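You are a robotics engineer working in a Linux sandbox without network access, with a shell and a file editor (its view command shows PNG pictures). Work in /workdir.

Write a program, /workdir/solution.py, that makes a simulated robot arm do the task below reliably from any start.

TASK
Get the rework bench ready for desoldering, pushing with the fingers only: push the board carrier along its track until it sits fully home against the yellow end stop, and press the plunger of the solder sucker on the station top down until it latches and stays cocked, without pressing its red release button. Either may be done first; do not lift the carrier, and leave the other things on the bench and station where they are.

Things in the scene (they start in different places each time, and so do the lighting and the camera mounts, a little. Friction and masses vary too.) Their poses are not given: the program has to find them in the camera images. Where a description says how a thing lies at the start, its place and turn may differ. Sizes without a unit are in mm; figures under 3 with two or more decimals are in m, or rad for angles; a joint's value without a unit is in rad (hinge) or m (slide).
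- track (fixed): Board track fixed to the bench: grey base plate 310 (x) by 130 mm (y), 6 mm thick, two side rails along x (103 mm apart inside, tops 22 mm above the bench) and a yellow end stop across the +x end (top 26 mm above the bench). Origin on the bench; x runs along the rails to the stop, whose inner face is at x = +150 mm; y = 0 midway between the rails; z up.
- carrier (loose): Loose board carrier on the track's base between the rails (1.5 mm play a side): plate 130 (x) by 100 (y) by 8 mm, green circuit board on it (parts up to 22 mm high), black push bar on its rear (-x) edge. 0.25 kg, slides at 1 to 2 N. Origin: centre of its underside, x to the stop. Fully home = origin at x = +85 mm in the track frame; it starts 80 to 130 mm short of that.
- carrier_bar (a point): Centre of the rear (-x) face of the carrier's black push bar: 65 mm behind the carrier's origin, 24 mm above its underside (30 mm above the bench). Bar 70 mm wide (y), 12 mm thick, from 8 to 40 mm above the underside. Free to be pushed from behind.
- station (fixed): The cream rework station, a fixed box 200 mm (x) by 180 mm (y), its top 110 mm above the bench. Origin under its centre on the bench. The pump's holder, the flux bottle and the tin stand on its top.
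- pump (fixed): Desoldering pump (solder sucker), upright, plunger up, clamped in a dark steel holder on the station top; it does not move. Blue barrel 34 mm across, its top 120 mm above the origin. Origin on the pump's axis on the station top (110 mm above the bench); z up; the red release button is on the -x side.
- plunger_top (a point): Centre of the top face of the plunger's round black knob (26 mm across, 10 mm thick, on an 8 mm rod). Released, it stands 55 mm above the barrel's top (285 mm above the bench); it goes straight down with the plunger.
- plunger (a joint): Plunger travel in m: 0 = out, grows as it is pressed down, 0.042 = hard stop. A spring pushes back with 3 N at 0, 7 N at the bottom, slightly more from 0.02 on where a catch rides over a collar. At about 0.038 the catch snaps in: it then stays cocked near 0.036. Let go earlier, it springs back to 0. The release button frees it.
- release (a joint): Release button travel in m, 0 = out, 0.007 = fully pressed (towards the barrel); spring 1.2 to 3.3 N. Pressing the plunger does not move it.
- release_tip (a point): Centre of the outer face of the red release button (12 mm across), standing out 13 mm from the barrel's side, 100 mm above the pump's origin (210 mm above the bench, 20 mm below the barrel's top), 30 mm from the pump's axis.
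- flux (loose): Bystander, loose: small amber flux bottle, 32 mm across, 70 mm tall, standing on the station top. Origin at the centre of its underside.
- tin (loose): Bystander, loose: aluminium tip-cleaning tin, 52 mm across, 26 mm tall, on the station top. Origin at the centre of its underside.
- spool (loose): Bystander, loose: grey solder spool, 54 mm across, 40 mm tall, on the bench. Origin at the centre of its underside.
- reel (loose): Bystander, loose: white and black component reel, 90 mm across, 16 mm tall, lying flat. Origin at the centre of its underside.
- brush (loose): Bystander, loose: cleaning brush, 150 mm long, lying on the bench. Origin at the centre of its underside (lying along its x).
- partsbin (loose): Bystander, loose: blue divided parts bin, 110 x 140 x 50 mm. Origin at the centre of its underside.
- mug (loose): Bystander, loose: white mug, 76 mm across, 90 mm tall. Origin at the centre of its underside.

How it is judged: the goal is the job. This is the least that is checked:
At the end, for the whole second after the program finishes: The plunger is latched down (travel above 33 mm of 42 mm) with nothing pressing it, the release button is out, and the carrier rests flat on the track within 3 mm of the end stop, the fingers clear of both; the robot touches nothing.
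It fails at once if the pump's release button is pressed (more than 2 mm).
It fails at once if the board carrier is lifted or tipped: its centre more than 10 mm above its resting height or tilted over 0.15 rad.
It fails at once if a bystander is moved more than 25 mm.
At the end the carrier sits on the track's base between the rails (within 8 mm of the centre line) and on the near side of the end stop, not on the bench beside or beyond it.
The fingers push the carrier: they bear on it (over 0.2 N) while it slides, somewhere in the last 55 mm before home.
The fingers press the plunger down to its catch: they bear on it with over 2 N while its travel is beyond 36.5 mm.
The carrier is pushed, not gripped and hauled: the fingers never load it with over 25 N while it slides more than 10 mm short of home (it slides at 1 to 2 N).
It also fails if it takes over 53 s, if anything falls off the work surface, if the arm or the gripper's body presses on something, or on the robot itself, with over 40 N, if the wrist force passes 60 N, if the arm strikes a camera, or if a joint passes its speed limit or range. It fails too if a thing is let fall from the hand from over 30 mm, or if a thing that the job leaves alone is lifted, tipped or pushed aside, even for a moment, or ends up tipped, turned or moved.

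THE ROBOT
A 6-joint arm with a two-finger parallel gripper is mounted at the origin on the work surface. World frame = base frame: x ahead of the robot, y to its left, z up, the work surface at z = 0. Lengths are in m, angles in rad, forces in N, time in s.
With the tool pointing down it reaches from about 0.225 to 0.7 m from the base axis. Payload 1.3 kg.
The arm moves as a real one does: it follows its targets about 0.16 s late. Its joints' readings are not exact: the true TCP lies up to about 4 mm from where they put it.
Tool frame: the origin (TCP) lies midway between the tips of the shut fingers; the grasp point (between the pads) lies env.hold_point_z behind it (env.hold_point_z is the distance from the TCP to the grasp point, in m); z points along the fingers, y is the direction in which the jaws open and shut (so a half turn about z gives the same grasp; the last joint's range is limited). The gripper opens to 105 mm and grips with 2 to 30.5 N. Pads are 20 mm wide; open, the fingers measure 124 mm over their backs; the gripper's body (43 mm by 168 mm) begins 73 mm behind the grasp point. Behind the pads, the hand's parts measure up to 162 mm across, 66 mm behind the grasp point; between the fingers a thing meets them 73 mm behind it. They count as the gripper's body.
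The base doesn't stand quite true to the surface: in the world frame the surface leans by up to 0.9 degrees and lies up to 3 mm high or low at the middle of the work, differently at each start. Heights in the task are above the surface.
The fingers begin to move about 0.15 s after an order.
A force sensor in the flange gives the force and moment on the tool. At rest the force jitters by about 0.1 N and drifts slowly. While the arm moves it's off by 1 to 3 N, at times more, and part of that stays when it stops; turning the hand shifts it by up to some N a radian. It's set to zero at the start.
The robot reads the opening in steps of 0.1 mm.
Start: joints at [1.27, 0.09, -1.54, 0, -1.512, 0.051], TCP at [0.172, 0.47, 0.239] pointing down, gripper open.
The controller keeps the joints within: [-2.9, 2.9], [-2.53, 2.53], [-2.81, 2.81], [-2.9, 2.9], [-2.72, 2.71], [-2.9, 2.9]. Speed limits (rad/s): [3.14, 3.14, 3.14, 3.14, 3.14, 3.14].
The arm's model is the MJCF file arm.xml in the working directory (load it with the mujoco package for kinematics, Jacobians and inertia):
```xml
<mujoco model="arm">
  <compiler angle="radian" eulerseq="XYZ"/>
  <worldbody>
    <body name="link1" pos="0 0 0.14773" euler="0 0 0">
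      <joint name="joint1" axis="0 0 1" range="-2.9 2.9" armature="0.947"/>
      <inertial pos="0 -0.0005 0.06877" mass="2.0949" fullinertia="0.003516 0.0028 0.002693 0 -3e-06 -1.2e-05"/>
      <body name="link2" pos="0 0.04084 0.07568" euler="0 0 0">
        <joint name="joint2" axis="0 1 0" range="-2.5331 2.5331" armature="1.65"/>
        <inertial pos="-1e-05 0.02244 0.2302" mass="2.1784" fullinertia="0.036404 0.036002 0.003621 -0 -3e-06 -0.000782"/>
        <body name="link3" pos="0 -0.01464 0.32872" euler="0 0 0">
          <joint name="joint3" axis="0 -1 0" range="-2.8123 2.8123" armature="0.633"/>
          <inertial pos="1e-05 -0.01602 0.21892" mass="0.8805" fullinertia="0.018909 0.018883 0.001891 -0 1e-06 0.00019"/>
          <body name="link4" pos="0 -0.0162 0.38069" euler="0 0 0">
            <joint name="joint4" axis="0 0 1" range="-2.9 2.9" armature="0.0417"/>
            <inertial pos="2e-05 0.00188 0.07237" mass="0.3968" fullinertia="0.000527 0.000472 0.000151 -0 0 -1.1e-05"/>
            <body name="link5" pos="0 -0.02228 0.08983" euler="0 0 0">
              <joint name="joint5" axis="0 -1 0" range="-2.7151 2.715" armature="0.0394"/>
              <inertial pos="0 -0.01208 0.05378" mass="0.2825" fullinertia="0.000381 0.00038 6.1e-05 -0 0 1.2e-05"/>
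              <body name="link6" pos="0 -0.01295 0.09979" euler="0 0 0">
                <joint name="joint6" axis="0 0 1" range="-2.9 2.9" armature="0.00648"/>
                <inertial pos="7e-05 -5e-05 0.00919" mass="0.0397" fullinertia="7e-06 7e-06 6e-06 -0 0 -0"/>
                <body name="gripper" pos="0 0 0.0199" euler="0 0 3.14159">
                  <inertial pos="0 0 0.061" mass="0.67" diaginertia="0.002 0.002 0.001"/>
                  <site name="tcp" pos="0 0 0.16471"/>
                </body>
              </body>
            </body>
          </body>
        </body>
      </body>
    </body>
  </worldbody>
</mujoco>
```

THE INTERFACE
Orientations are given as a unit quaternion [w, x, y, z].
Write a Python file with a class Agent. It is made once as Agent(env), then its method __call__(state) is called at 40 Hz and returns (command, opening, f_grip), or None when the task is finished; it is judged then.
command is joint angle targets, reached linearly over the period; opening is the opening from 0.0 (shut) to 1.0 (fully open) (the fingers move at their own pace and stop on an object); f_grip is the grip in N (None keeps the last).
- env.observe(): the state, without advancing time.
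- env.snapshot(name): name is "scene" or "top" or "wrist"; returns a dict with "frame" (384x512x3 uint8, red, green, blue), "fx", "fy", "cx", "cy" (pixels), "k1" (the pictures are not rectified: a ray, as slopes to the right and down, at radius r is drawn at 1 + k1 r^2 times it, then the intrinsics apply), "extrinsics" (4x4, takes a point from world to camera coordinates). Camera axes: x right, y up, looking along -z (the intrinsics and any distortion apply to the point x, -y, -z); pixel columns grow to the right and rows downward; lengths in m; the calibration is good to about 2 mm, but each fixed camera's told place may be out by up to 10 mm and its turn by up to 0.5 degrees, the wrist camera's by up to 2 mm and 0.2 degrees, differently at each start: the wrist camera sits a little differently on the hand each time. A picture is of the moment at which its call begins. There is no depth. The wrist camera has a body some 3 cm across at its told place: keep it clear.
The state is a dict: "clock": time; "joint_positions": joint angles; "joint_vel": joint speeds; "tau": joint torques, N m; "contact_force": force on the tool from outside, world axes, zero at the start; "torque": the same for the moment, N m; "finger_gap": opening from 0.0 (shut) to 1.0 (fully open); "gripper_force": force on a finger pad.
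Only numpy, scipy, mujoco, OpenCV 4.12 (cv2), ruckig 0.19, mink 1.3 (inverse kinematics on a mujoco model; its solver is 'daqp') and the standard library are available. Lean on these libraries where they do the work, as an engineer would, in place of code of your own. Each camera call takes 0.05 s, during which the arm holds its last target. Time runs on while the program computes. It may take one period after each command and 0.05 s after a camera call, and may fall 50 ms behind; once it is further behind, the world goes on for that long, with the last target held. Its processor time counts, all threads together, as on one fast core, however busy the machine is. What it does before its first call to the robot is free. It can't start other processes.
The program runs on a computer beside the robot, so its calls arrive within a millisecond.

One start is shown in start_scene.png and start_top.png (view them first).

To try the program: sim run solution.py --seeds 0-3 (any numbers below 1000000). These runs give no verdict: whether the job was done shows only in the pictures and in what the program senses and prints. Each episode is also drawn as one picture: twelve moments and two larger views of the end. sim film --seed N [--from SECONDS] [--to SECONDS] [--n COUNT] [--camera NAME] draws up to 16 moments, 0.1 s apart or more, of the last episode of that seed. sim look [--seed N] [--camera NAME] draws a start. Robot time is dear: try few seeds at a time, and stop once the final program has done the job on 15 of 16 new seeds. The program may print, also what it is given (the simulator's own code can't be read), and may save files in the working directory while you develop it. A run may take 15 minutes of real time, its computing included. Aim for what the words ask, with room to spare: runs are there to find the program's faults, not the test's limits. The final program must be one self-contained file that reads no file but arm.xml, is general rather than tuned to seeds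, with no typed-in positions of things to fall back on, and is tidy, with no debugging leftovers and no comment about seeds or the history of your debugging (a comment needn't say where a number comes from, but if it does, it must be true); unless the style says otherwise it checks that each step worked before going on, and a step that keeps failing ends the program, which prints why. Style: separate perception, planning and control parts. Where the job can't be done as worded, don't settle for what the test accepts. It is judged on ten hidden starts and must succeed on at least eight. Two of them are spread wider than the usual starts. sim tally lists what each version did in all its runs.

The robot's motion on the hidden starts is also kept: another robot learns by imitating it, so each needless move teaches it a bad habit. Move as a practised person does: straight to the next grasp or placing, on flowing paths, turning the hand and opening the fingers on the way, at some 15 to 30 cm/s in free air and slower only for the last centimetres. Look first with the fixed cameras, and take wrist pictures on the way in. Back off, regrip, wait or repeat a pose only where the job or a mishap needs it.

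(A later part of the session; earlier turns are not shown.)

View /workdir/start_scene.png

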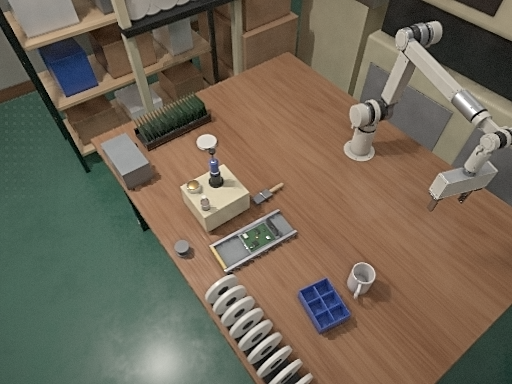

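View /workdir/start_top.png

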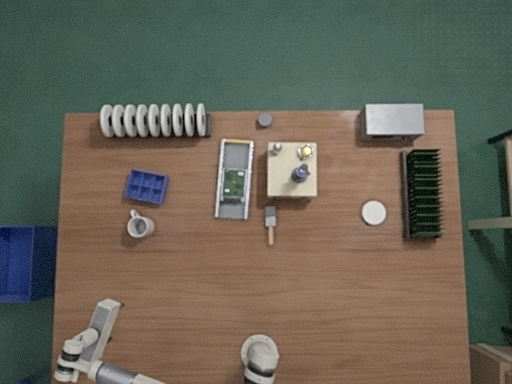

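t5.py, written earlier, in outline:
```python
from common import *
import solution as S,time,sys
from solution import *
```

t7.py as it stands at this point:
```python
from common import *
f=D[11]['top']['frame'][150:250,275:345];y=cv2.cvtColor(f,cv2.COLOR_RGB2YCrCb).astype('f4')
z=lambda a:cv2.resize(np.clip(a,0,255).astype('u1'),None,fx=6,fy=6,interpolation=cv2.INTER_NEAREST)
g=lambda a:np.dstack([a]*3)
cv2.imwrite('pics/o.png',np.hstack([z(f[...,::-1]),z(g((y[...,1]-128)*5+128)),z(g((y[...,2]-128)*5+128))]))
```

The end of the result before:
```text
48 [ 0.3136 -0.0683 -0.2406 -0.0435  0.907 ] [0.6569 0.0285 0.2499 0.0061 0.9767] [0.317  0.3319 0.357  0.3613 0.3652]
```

```bash
cd /workdir; sim run solution.py --seeds 5000-5007
```

```text
seed 5000: ran (9.98 s, 0.08 s of it while the program computed)
  peaks (forces smoothed over 0.04 s; joint_speed as a share of its limit): {'wrist_N': 12.77, 'joint_speed': 0.45}
  printed:
    The carrier is home and the plunger is cocked.
seed 5001: ran (9.8 s, 0.07 s of it while the program computed)
  peaks (forces smoothed over 0.04 s; joint_speed as a share of its limit): {'wrist_N': 16.4, 'joint_speed': 0.26}
  printed:
    The carrier is home and the plunger is cocked.
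seed 5002: ran (10.97 s, 0.07 s of it while the program computed)
  peaks (forces smoothed over 0.04 s; joint_speed as a share of its limit): {'wrist_N': 15.98, 'joint_speed': 0.27}
  printed:
    The carrier is home and the plunger is cocked.
seed 5003: ran (9.82 s, 0.07 s of it while the program computed)
  peaks (forces smoothed over 0.04 s; joint_speed as a share of its limit): {'wrist_N': 16.05, 'joint_speed': 0.2}
  printed:
    The carrier is home and the plunger is cocked.
seed 5004: ran (10.17 s, 0.05 s of it while the program computed)
  peaks (forces smoothed over 0.04 s; joint_speed as a share of its limit): {'wrist_N': 17.03, 'joint_speed': 0.25}
  printed:
    The carrier is home and the plunger is cocked.
seed 5005: ran (10.05 s, 0.05 s of it while the program computed)
  peaks (forces smoothed over 0.04 s; joint_speed as a share of its limit): {'wrist_N': 14.34, 'joint_speed': 0.36}
  printed:
    The carrier is home and the plunger is cocked.
seed 5006: ran (10.42 s, 0.07 s of it while the program computed)
  peaks (forces smoothed over 0.04 s; joint_speed as a share of its limit): {'wrist_N': 16.67, 'joint_speed': 0.19}
  printed:
    The carrier is home and the plunger is cocked.
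seed 5007: ran (10.17 s, 0.07 s of it while the program computed)
  peaks (forces smoothed over 0.04 s; joint_speed as a share of its limit): {'wrist_N': 15.88, 'joint_speed': 0.27}
  printed:
    The carrier is home and the plunger is cocked.
seed 5000 drawn, picture: /workdir/pics/film_57_5000.png
seed 5001 drawn, picture: /workdir/pics/film_57_5001.png
seed 5002 drawn, picture: /workdir/pics/film_57_5002.png
seed 5003 drawn, picture: /workdir/pics/film_57_5003.png
seed 5004 drawn, picture: /workdir/pics/film_57_5004.png
seed 5005 drawn, picture: /workdir/pics/film_57_5005.png
seed 5006 drawn, picture: /workdir/pics/film_57_5006.png
seed 5007 drawn, picture: /workdir/pics/film_57_5007.png
8 run
```

```bash
cd /workdir; cat > ends.py <<'E'
import cv2,glob,sys,numpy as np
o=[]
for s in sys.argv[1:]:
    im=cv2.imread(sorted(glob.glob('pics/film_*_%s.png'%s))[-1])
    a=cv2.resize(im[675:1125,0:600],(440,330),interpolation=cv2.INTER_AREA);b=cv2.resize(im[790:1010,690:1070],(570,330),interpolation=cv2.INTER_CUBIC)
    o.append(cv2.putText(np.hstack([a,b]),s,(5,40),0,.8,(0,0,255),2))
cv2.imwrite('pics/o.png',np.vstack([np.hstack(o[i:i+2]) for i in range(0,len(o),2)]))
E
python ends.py $(seq 5000 5007)
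```

View /workdir/pics/o.png

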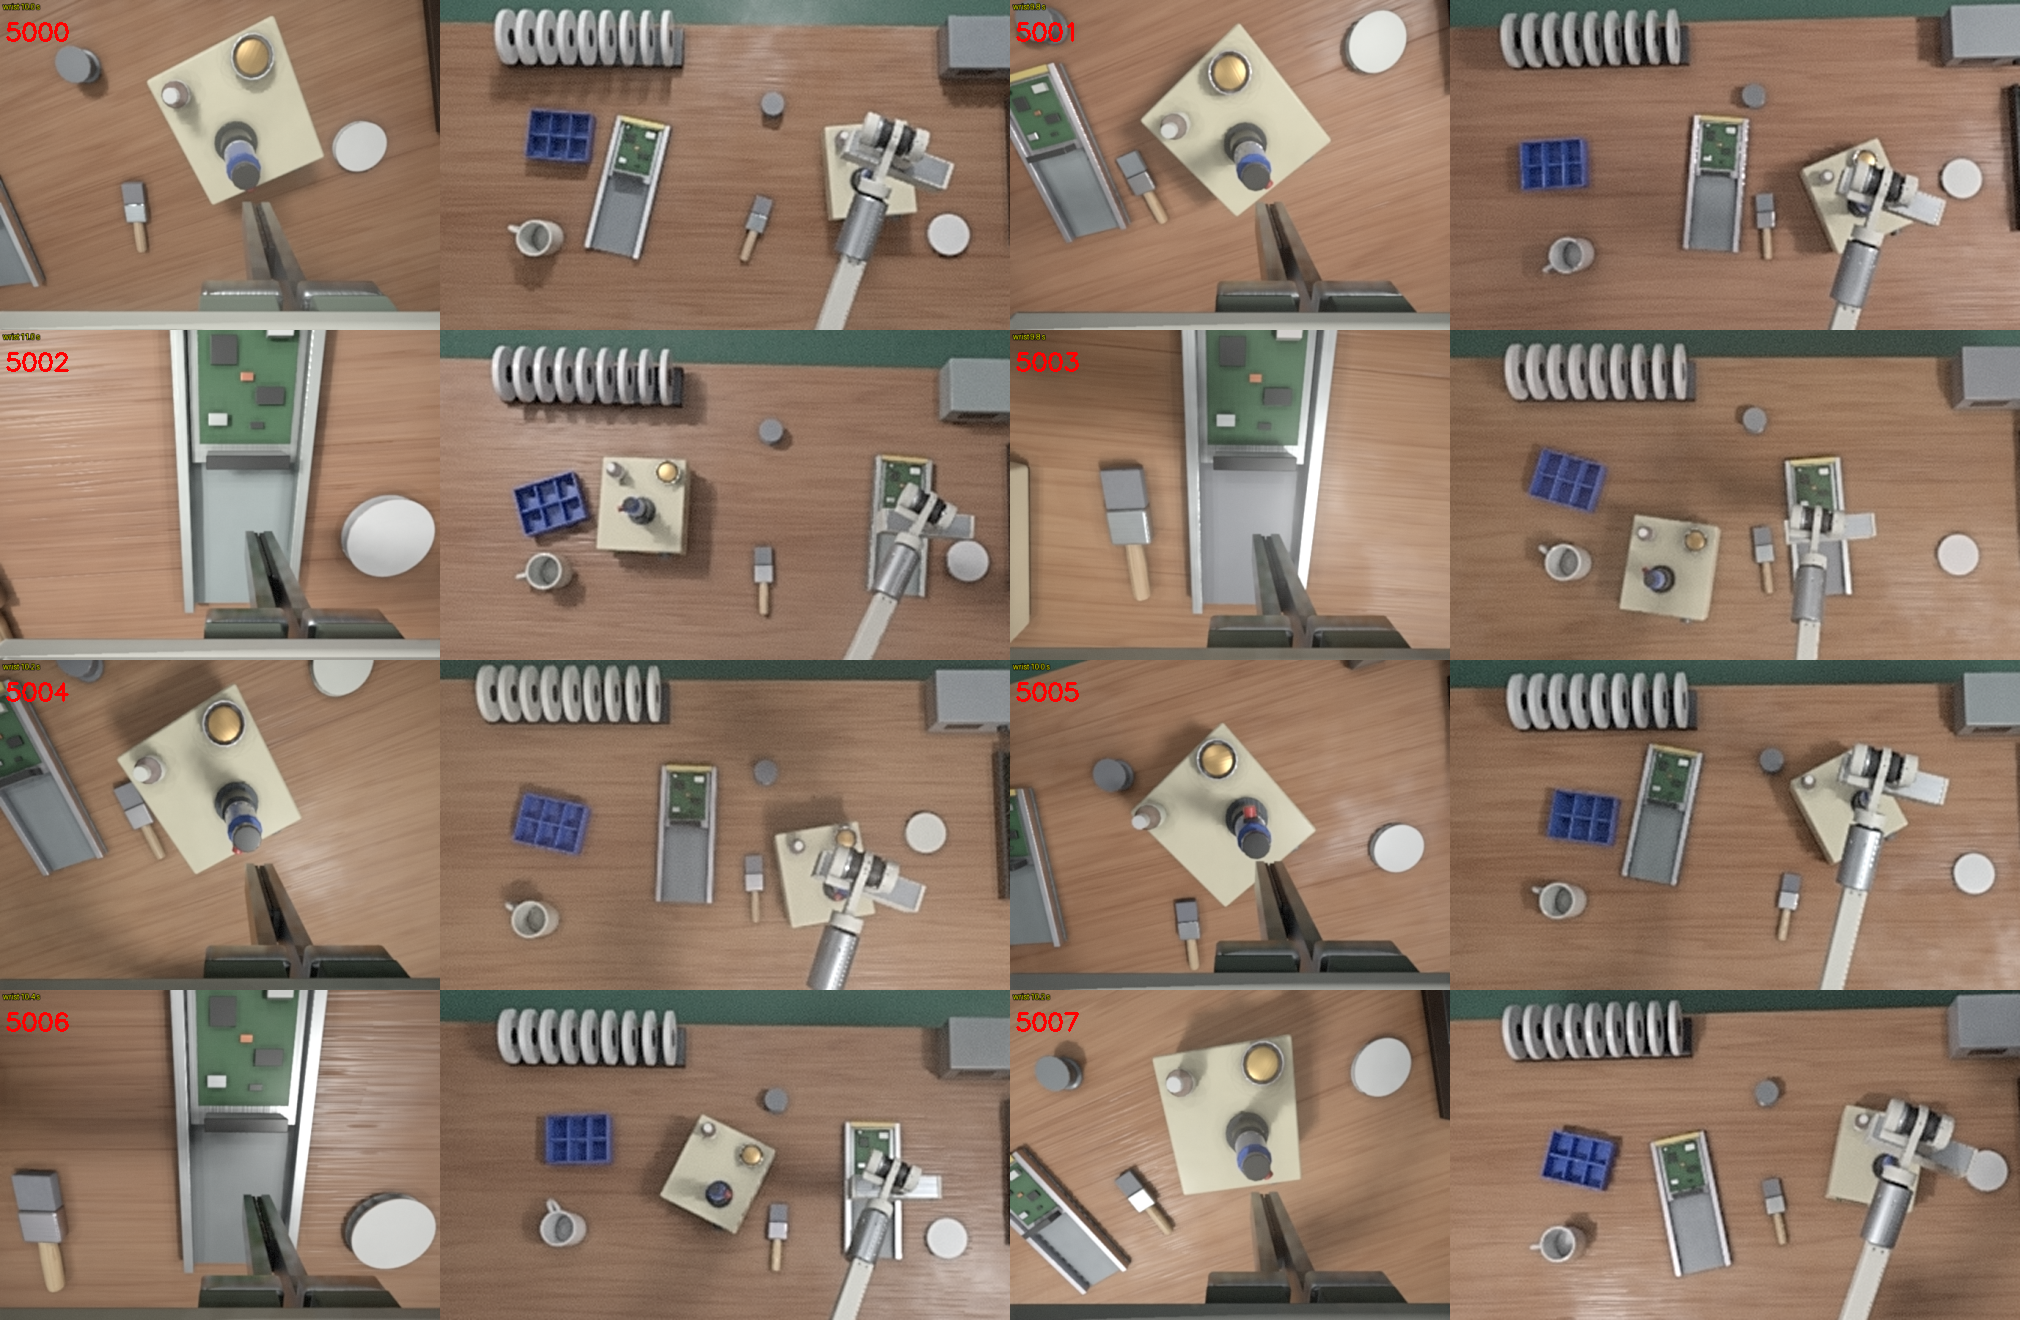

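```bash
cd /workdir; sim run solution.py --seeds 5008-5015 | grep -v drawn; python ends.py $(seq 5008 5015)
cat > t16.py <<'E'
from t5 import *
for f in glob.glob('data/run_*'):
    L,shots,tr,pu=pickle.load(open(f,'rb'));tr=tr.copy();tr[4]=.083
    if L[-1,8]<.2:
        p=Picture(shots[-2][2],HAND_IN_VIEW);q=tr
        for r in(7,3):s=Sighting(TRACK,p,q,r);q=fit_pose([s],q,tr,np.array([.001,.002,.002,.01,.02]))
        print(f,'wrist travel %.1f'%(q[4]*1e3))
    else:
        p=Picture(shots[-1][2]);print(f,'top travel %.1f'%(find_track(p)[4]*1e3))
E
python t16.py; sim film --seed 5010 --from 2.5 --to 9 --n 16
```

View /workdir/pics/o.png

```text
seed 5008: ran (10.52 s, 0.07 s of it while the program computed)
  peaks (forces smoothed over 0.04 s; joint_speed as a share of its limit): {'wrist_N': 17.21, 'joint_speed': 0.22}
  printed:
    The carrier is home and the plunger is cocked.
seed 5009: ran (10.52 s, 0.07 s of it while the program computed)
  peaks (forces smoothed over 0.04 s; joint_speed as a share of its limit): {'wrist_N': 14.78, 'joint_speed': 0.38}
  printed:
    The carrier is home and the plunger is cocked.
seed 5010: ran (10.34 s, 0.07 s of it while the program computed)
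  peaks (forces smoothed over 0.04 s; joint_speed as a share of its limit): {'wrist_N': 15.97, 'joint_speed': 0.32}
  printed:
    The carrier is home and the plunger is cocked.
seed 5011: ran (9.92 s, 0.07 s of it while the program computed)
  peaks (forces smoothed over 0.04 s; joint_speed as a share of its limit): {'wrist_N': 18.95, 'joint_speed': 0.21}
  printed:
    The carrier is home and the plunger is cocked.
seed 5012: ran (10.16 s, 0.06 s of it while the program computed)
  peaks (forces smoothed over 0.04 s; joint_speed as a share of its limit): {'wrist_N': 19.2, 'joint_speed': 0.22}
  printed:
    The carrier is home and the plunger is cocked.
seed 5013: ran (10.13 s, 0.06 s of it while the program computed)
  peaks (forces smoothed over 0.04 s; joint_speed as a share of its limit): {'wrist_N': 17.92, 'joint_speed': 0.19}
  printed:
    The carrier is home and the plunger is cocked.
seed 5014: ran (10.12 s, 0.07 s of it while the program computed)
  peaks (forces smoothed over 0.04 s; joint_speed as a share of its limit): {'wrist_N': 17.18, 'joint_speed': 0.18}
  printed:
    The carrier is home and the plunger is cocked.
seed 5015: ran (10.37 s, 0.07 s of it while the program computed)
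  peaks (forces smoothed over 0.04 s; joint_speed as a share of its limit): {'wrist_N': 16.53, 'joint_speed': 0.34}
  printed:
    The carrier is home and the plunger is cocked.
8 run
data/run_550_-269.pkl top travel 59.9
data/run_677_222.pkl wrist travel 86.2
data/run_480_91.pkl wrist travel 85.7
data/run_526_-107.pkl top travel 87.4
data/run_479_91.pkl wrist travel 85.8
data/run_508_328.pkl wrist travel 84.0
data/run_582_-248.pkl top travel 86.2
data/run_499_175.pkl wrist travel 86.3
data/run_544_279.pkl wrist travel 86.6
data/run_583_-250.pkl top travel 86.7
data/run_567_-255.pkl wrist travel 84.4
data/run_634_106.pkl wrist travel 85.4
picture: /workdir/pics/part_0_5010.png
```

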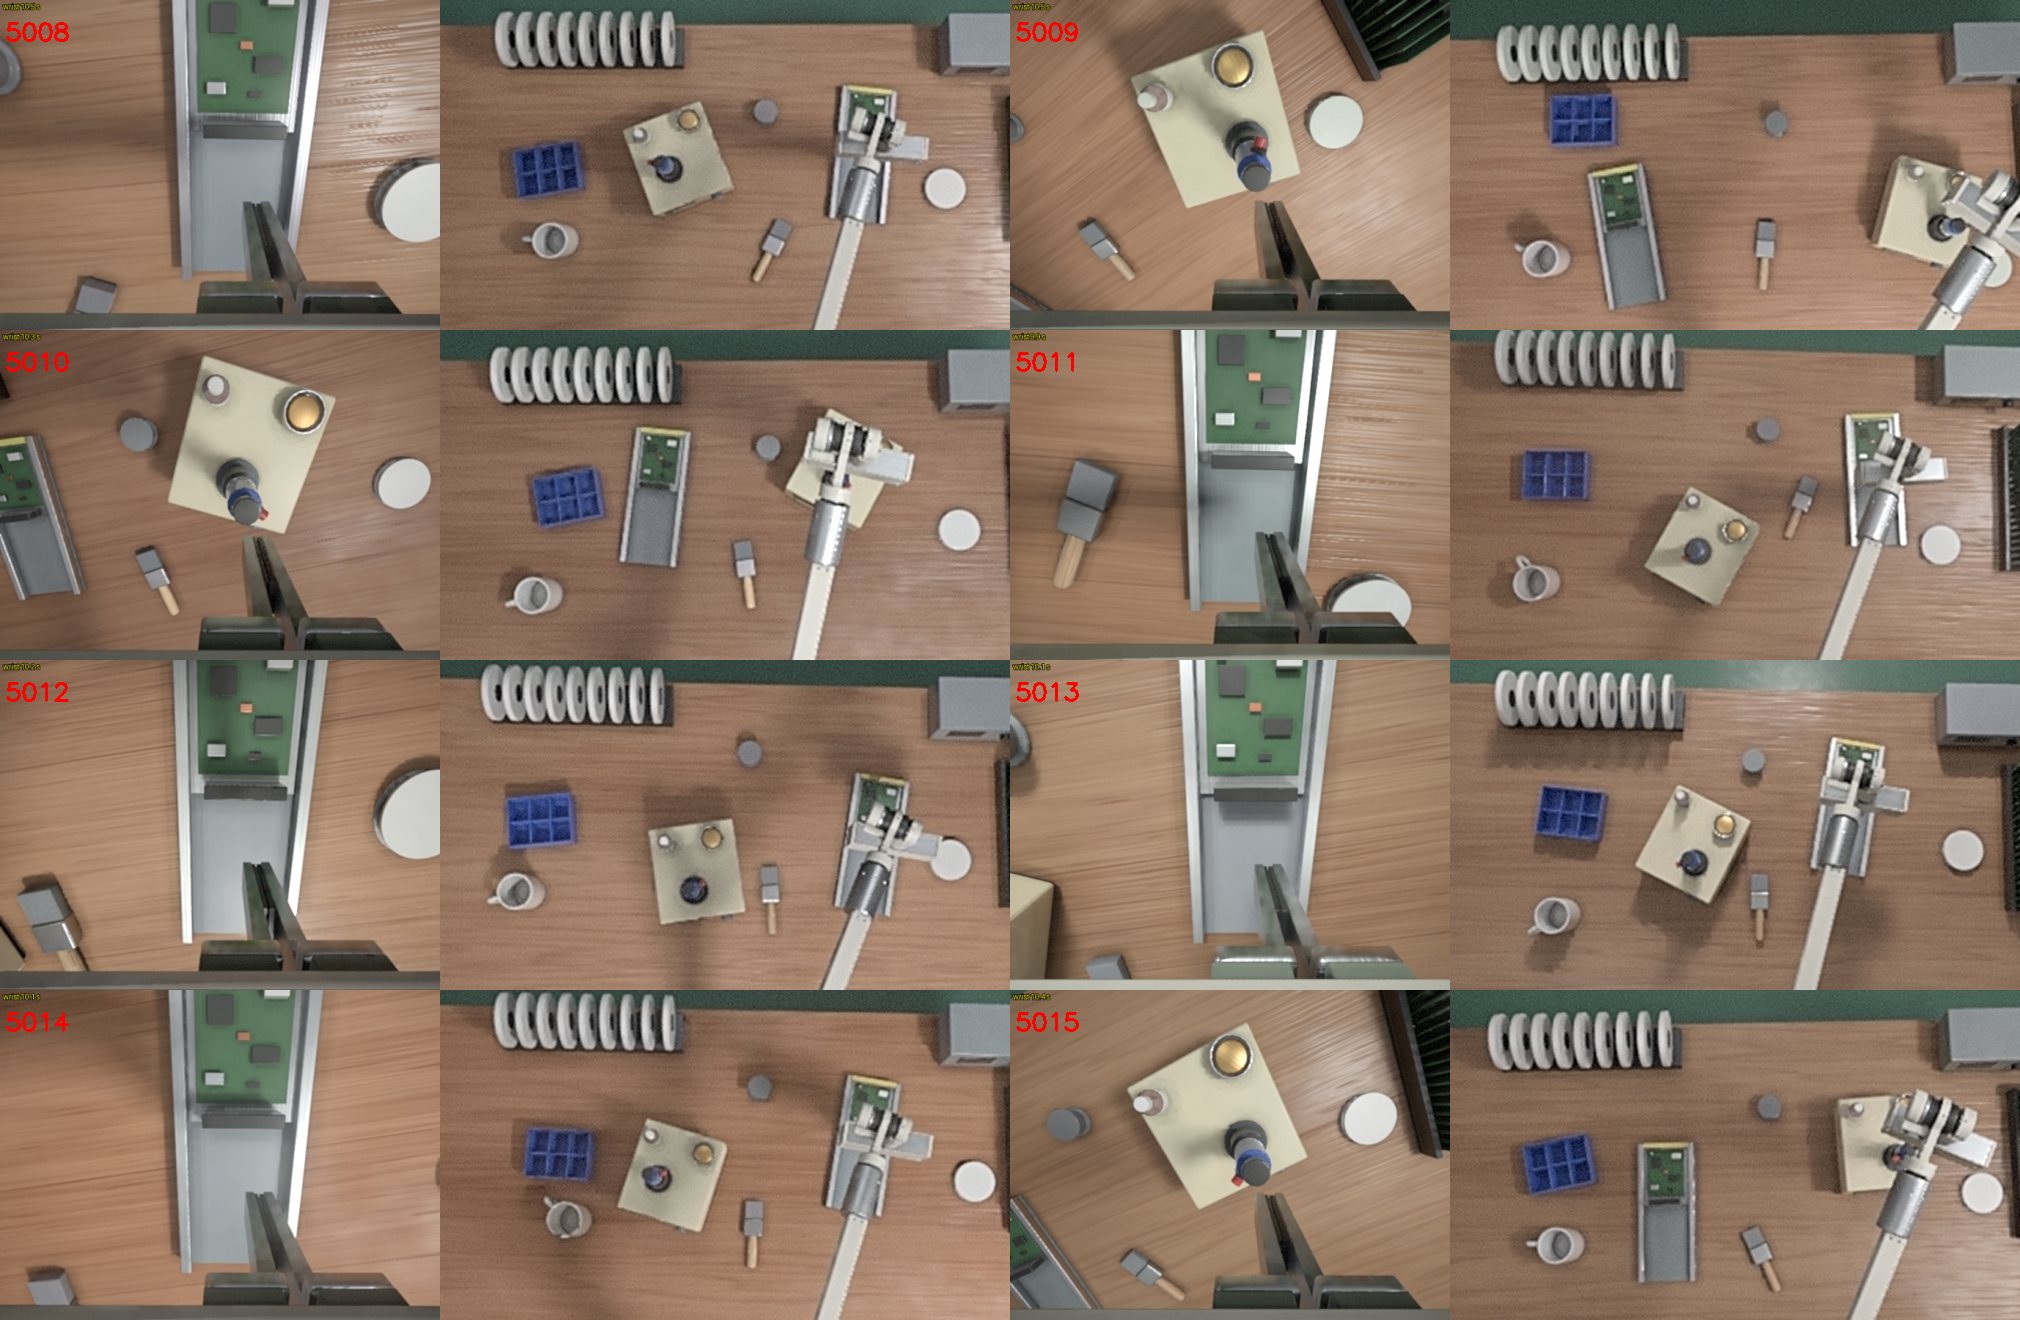

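```bash
cd /workdir; cat > t17.py <<'E'
from t5 import *
L,shots,tr,pu=pickle.load(open('data/run_550_-269.pkl','rb'));s=shots[-1][2];p=Picture(s);q0=find_track(Picture(shots[1][2]));q=find_track(p);print(q0,q)
g=q0.copy();g[4]=.08;h=settle(TRACK,p,g,'t');print(h)
o=[]
for x in(q,h):
    im=cv2.resize(s['frame'][...,::-1],None,fx=6,fy=6,interpolation=cv2.INTER_CUBIC);draw(im,p,TRACK,x,6);u,v=(p.project(q0[:3])*6).astype(int);o.append(im[v-300:v+300,u-200:u+200])
cv2.imwrite('pics/o2.png',np.hstack(o))
E
python t17.py; sim film --seed 5010 --from 1.9 --to 4.9 --n 16 --camera wrist; sim tally solution.py | tail -25
```

View /workdir/pics/o2.png

```text
[ 0.5073  0.2067  0.      0.2499 -0.0395] [0.5077 0.207  0.     0.2464 0.0599]
[0.5078 0.2069 0.     0.2482 0.0857]
picture: /workdir/pics/part_1_5010.png
version 1, cap.py: 12 runs, on seeds 0-11; peak wrist force 0 N, highest fall 0 mm, largest shift of a thing to be left alone 0 mm
version 2, ex.py: 1 runs, on seeds 1; peak wrist force 18 N, highest fall 0 mm, largest shift of a thing to be left alone 0 mm
version 3, dev.py: 4 runs, on seeds 20-23; peak wrist force 17 N, highest fall 0 mm, largest shift of a thing to be left alone 0 mm
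version 4, sv.py: 24 runs, on seeds 100-123; peak wrist force 0 N, highest fall 0 mm, largest shift of a thing to be left alone 0 mm
version 5, dev.py: 6 runs, on seeds 22,103-105,108,116; peak wrist force 19 N, highest fall 0 mm, largest shift of a thing to be left alone 0 mm
version 6, inj.py: 2 runs, on seeds 20-21; peak wrist force 43 N, highest fall 0 mm, largest shift of a thing to be left alone 0 mm
version 7, solution.py as it stands: 16 runs, on seeds 5000-5015; peak wrist force 19 N, highest fall 0 mm, largest shift of a thing to be left alone 0 mm
```

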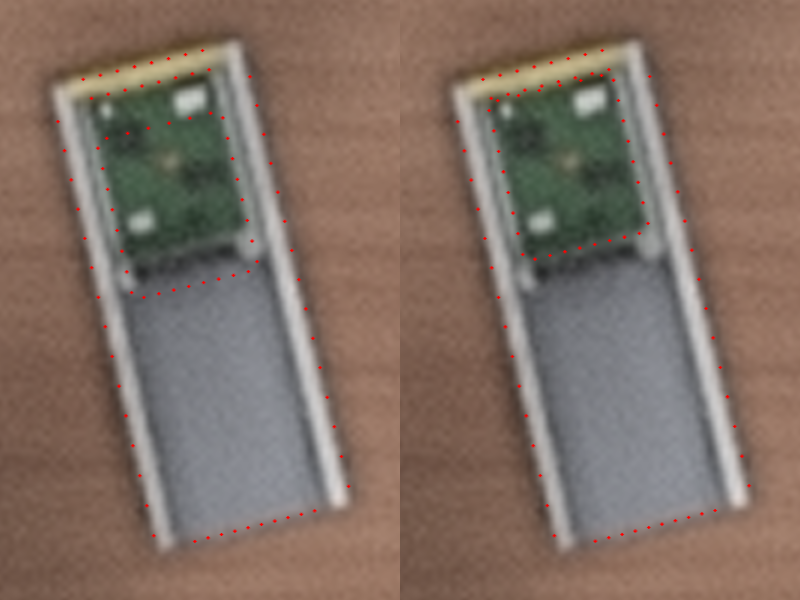

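View /workdir/pics/part_1_5010.png

```bash
cd /workdir; mkdir -p dev && mv cap.py common.py dev.py ends.py ex.py inj.py mc.py mont.py p1.py sv.py t.py t[0-9]*.py wrap.txt data dev/; rm -rf __pycache__; grep -n -i -e seed -e pickle -e "open(" solution.py; ls; sim tally solution.py | tail -1
```

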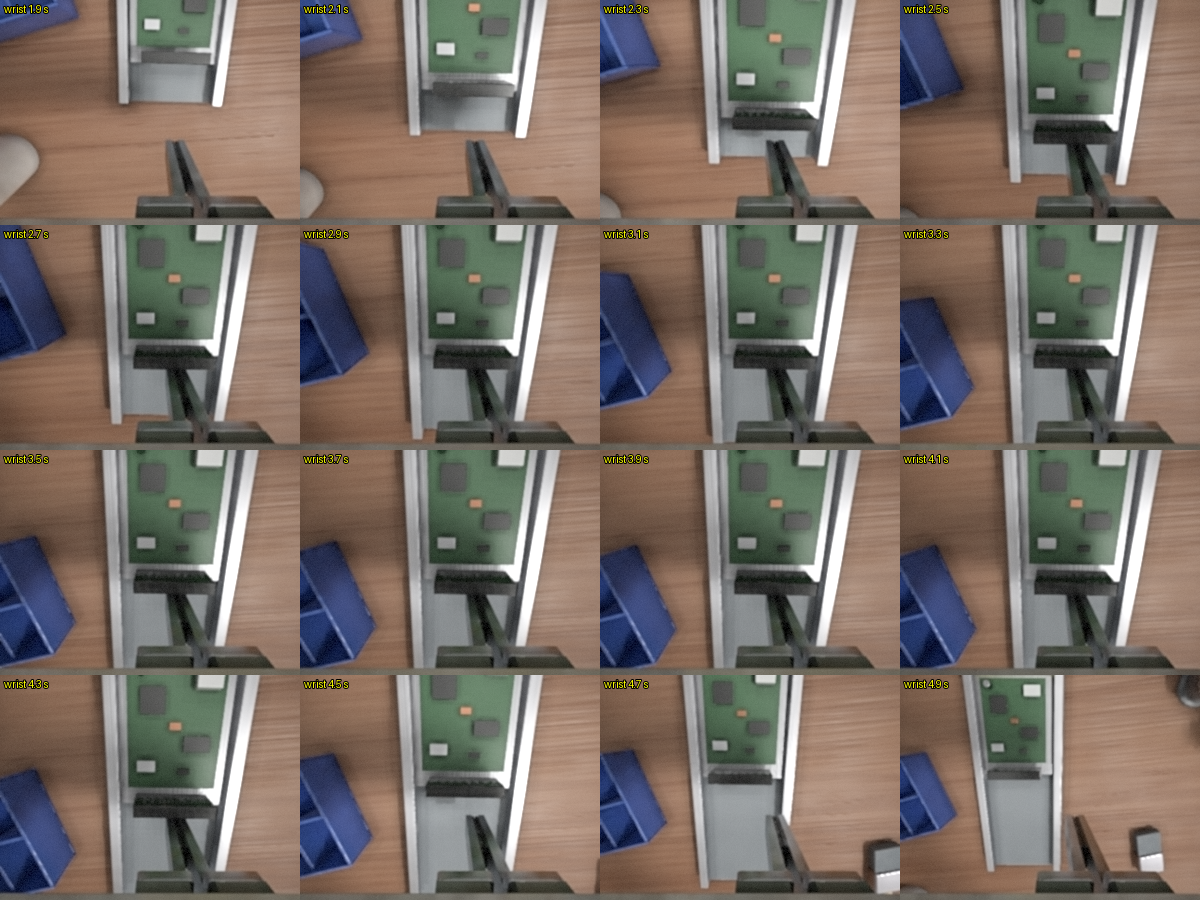

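```text
arm.xml
dev
pics
solution.py
start_scene.png
start_top.png
version 7, solution.py as it stands: 16 runs, on seeds 5000-5015; peak wrist force 19 N, highest fall 0 mm, largest shift of a thing to be left alone 0 mm
```

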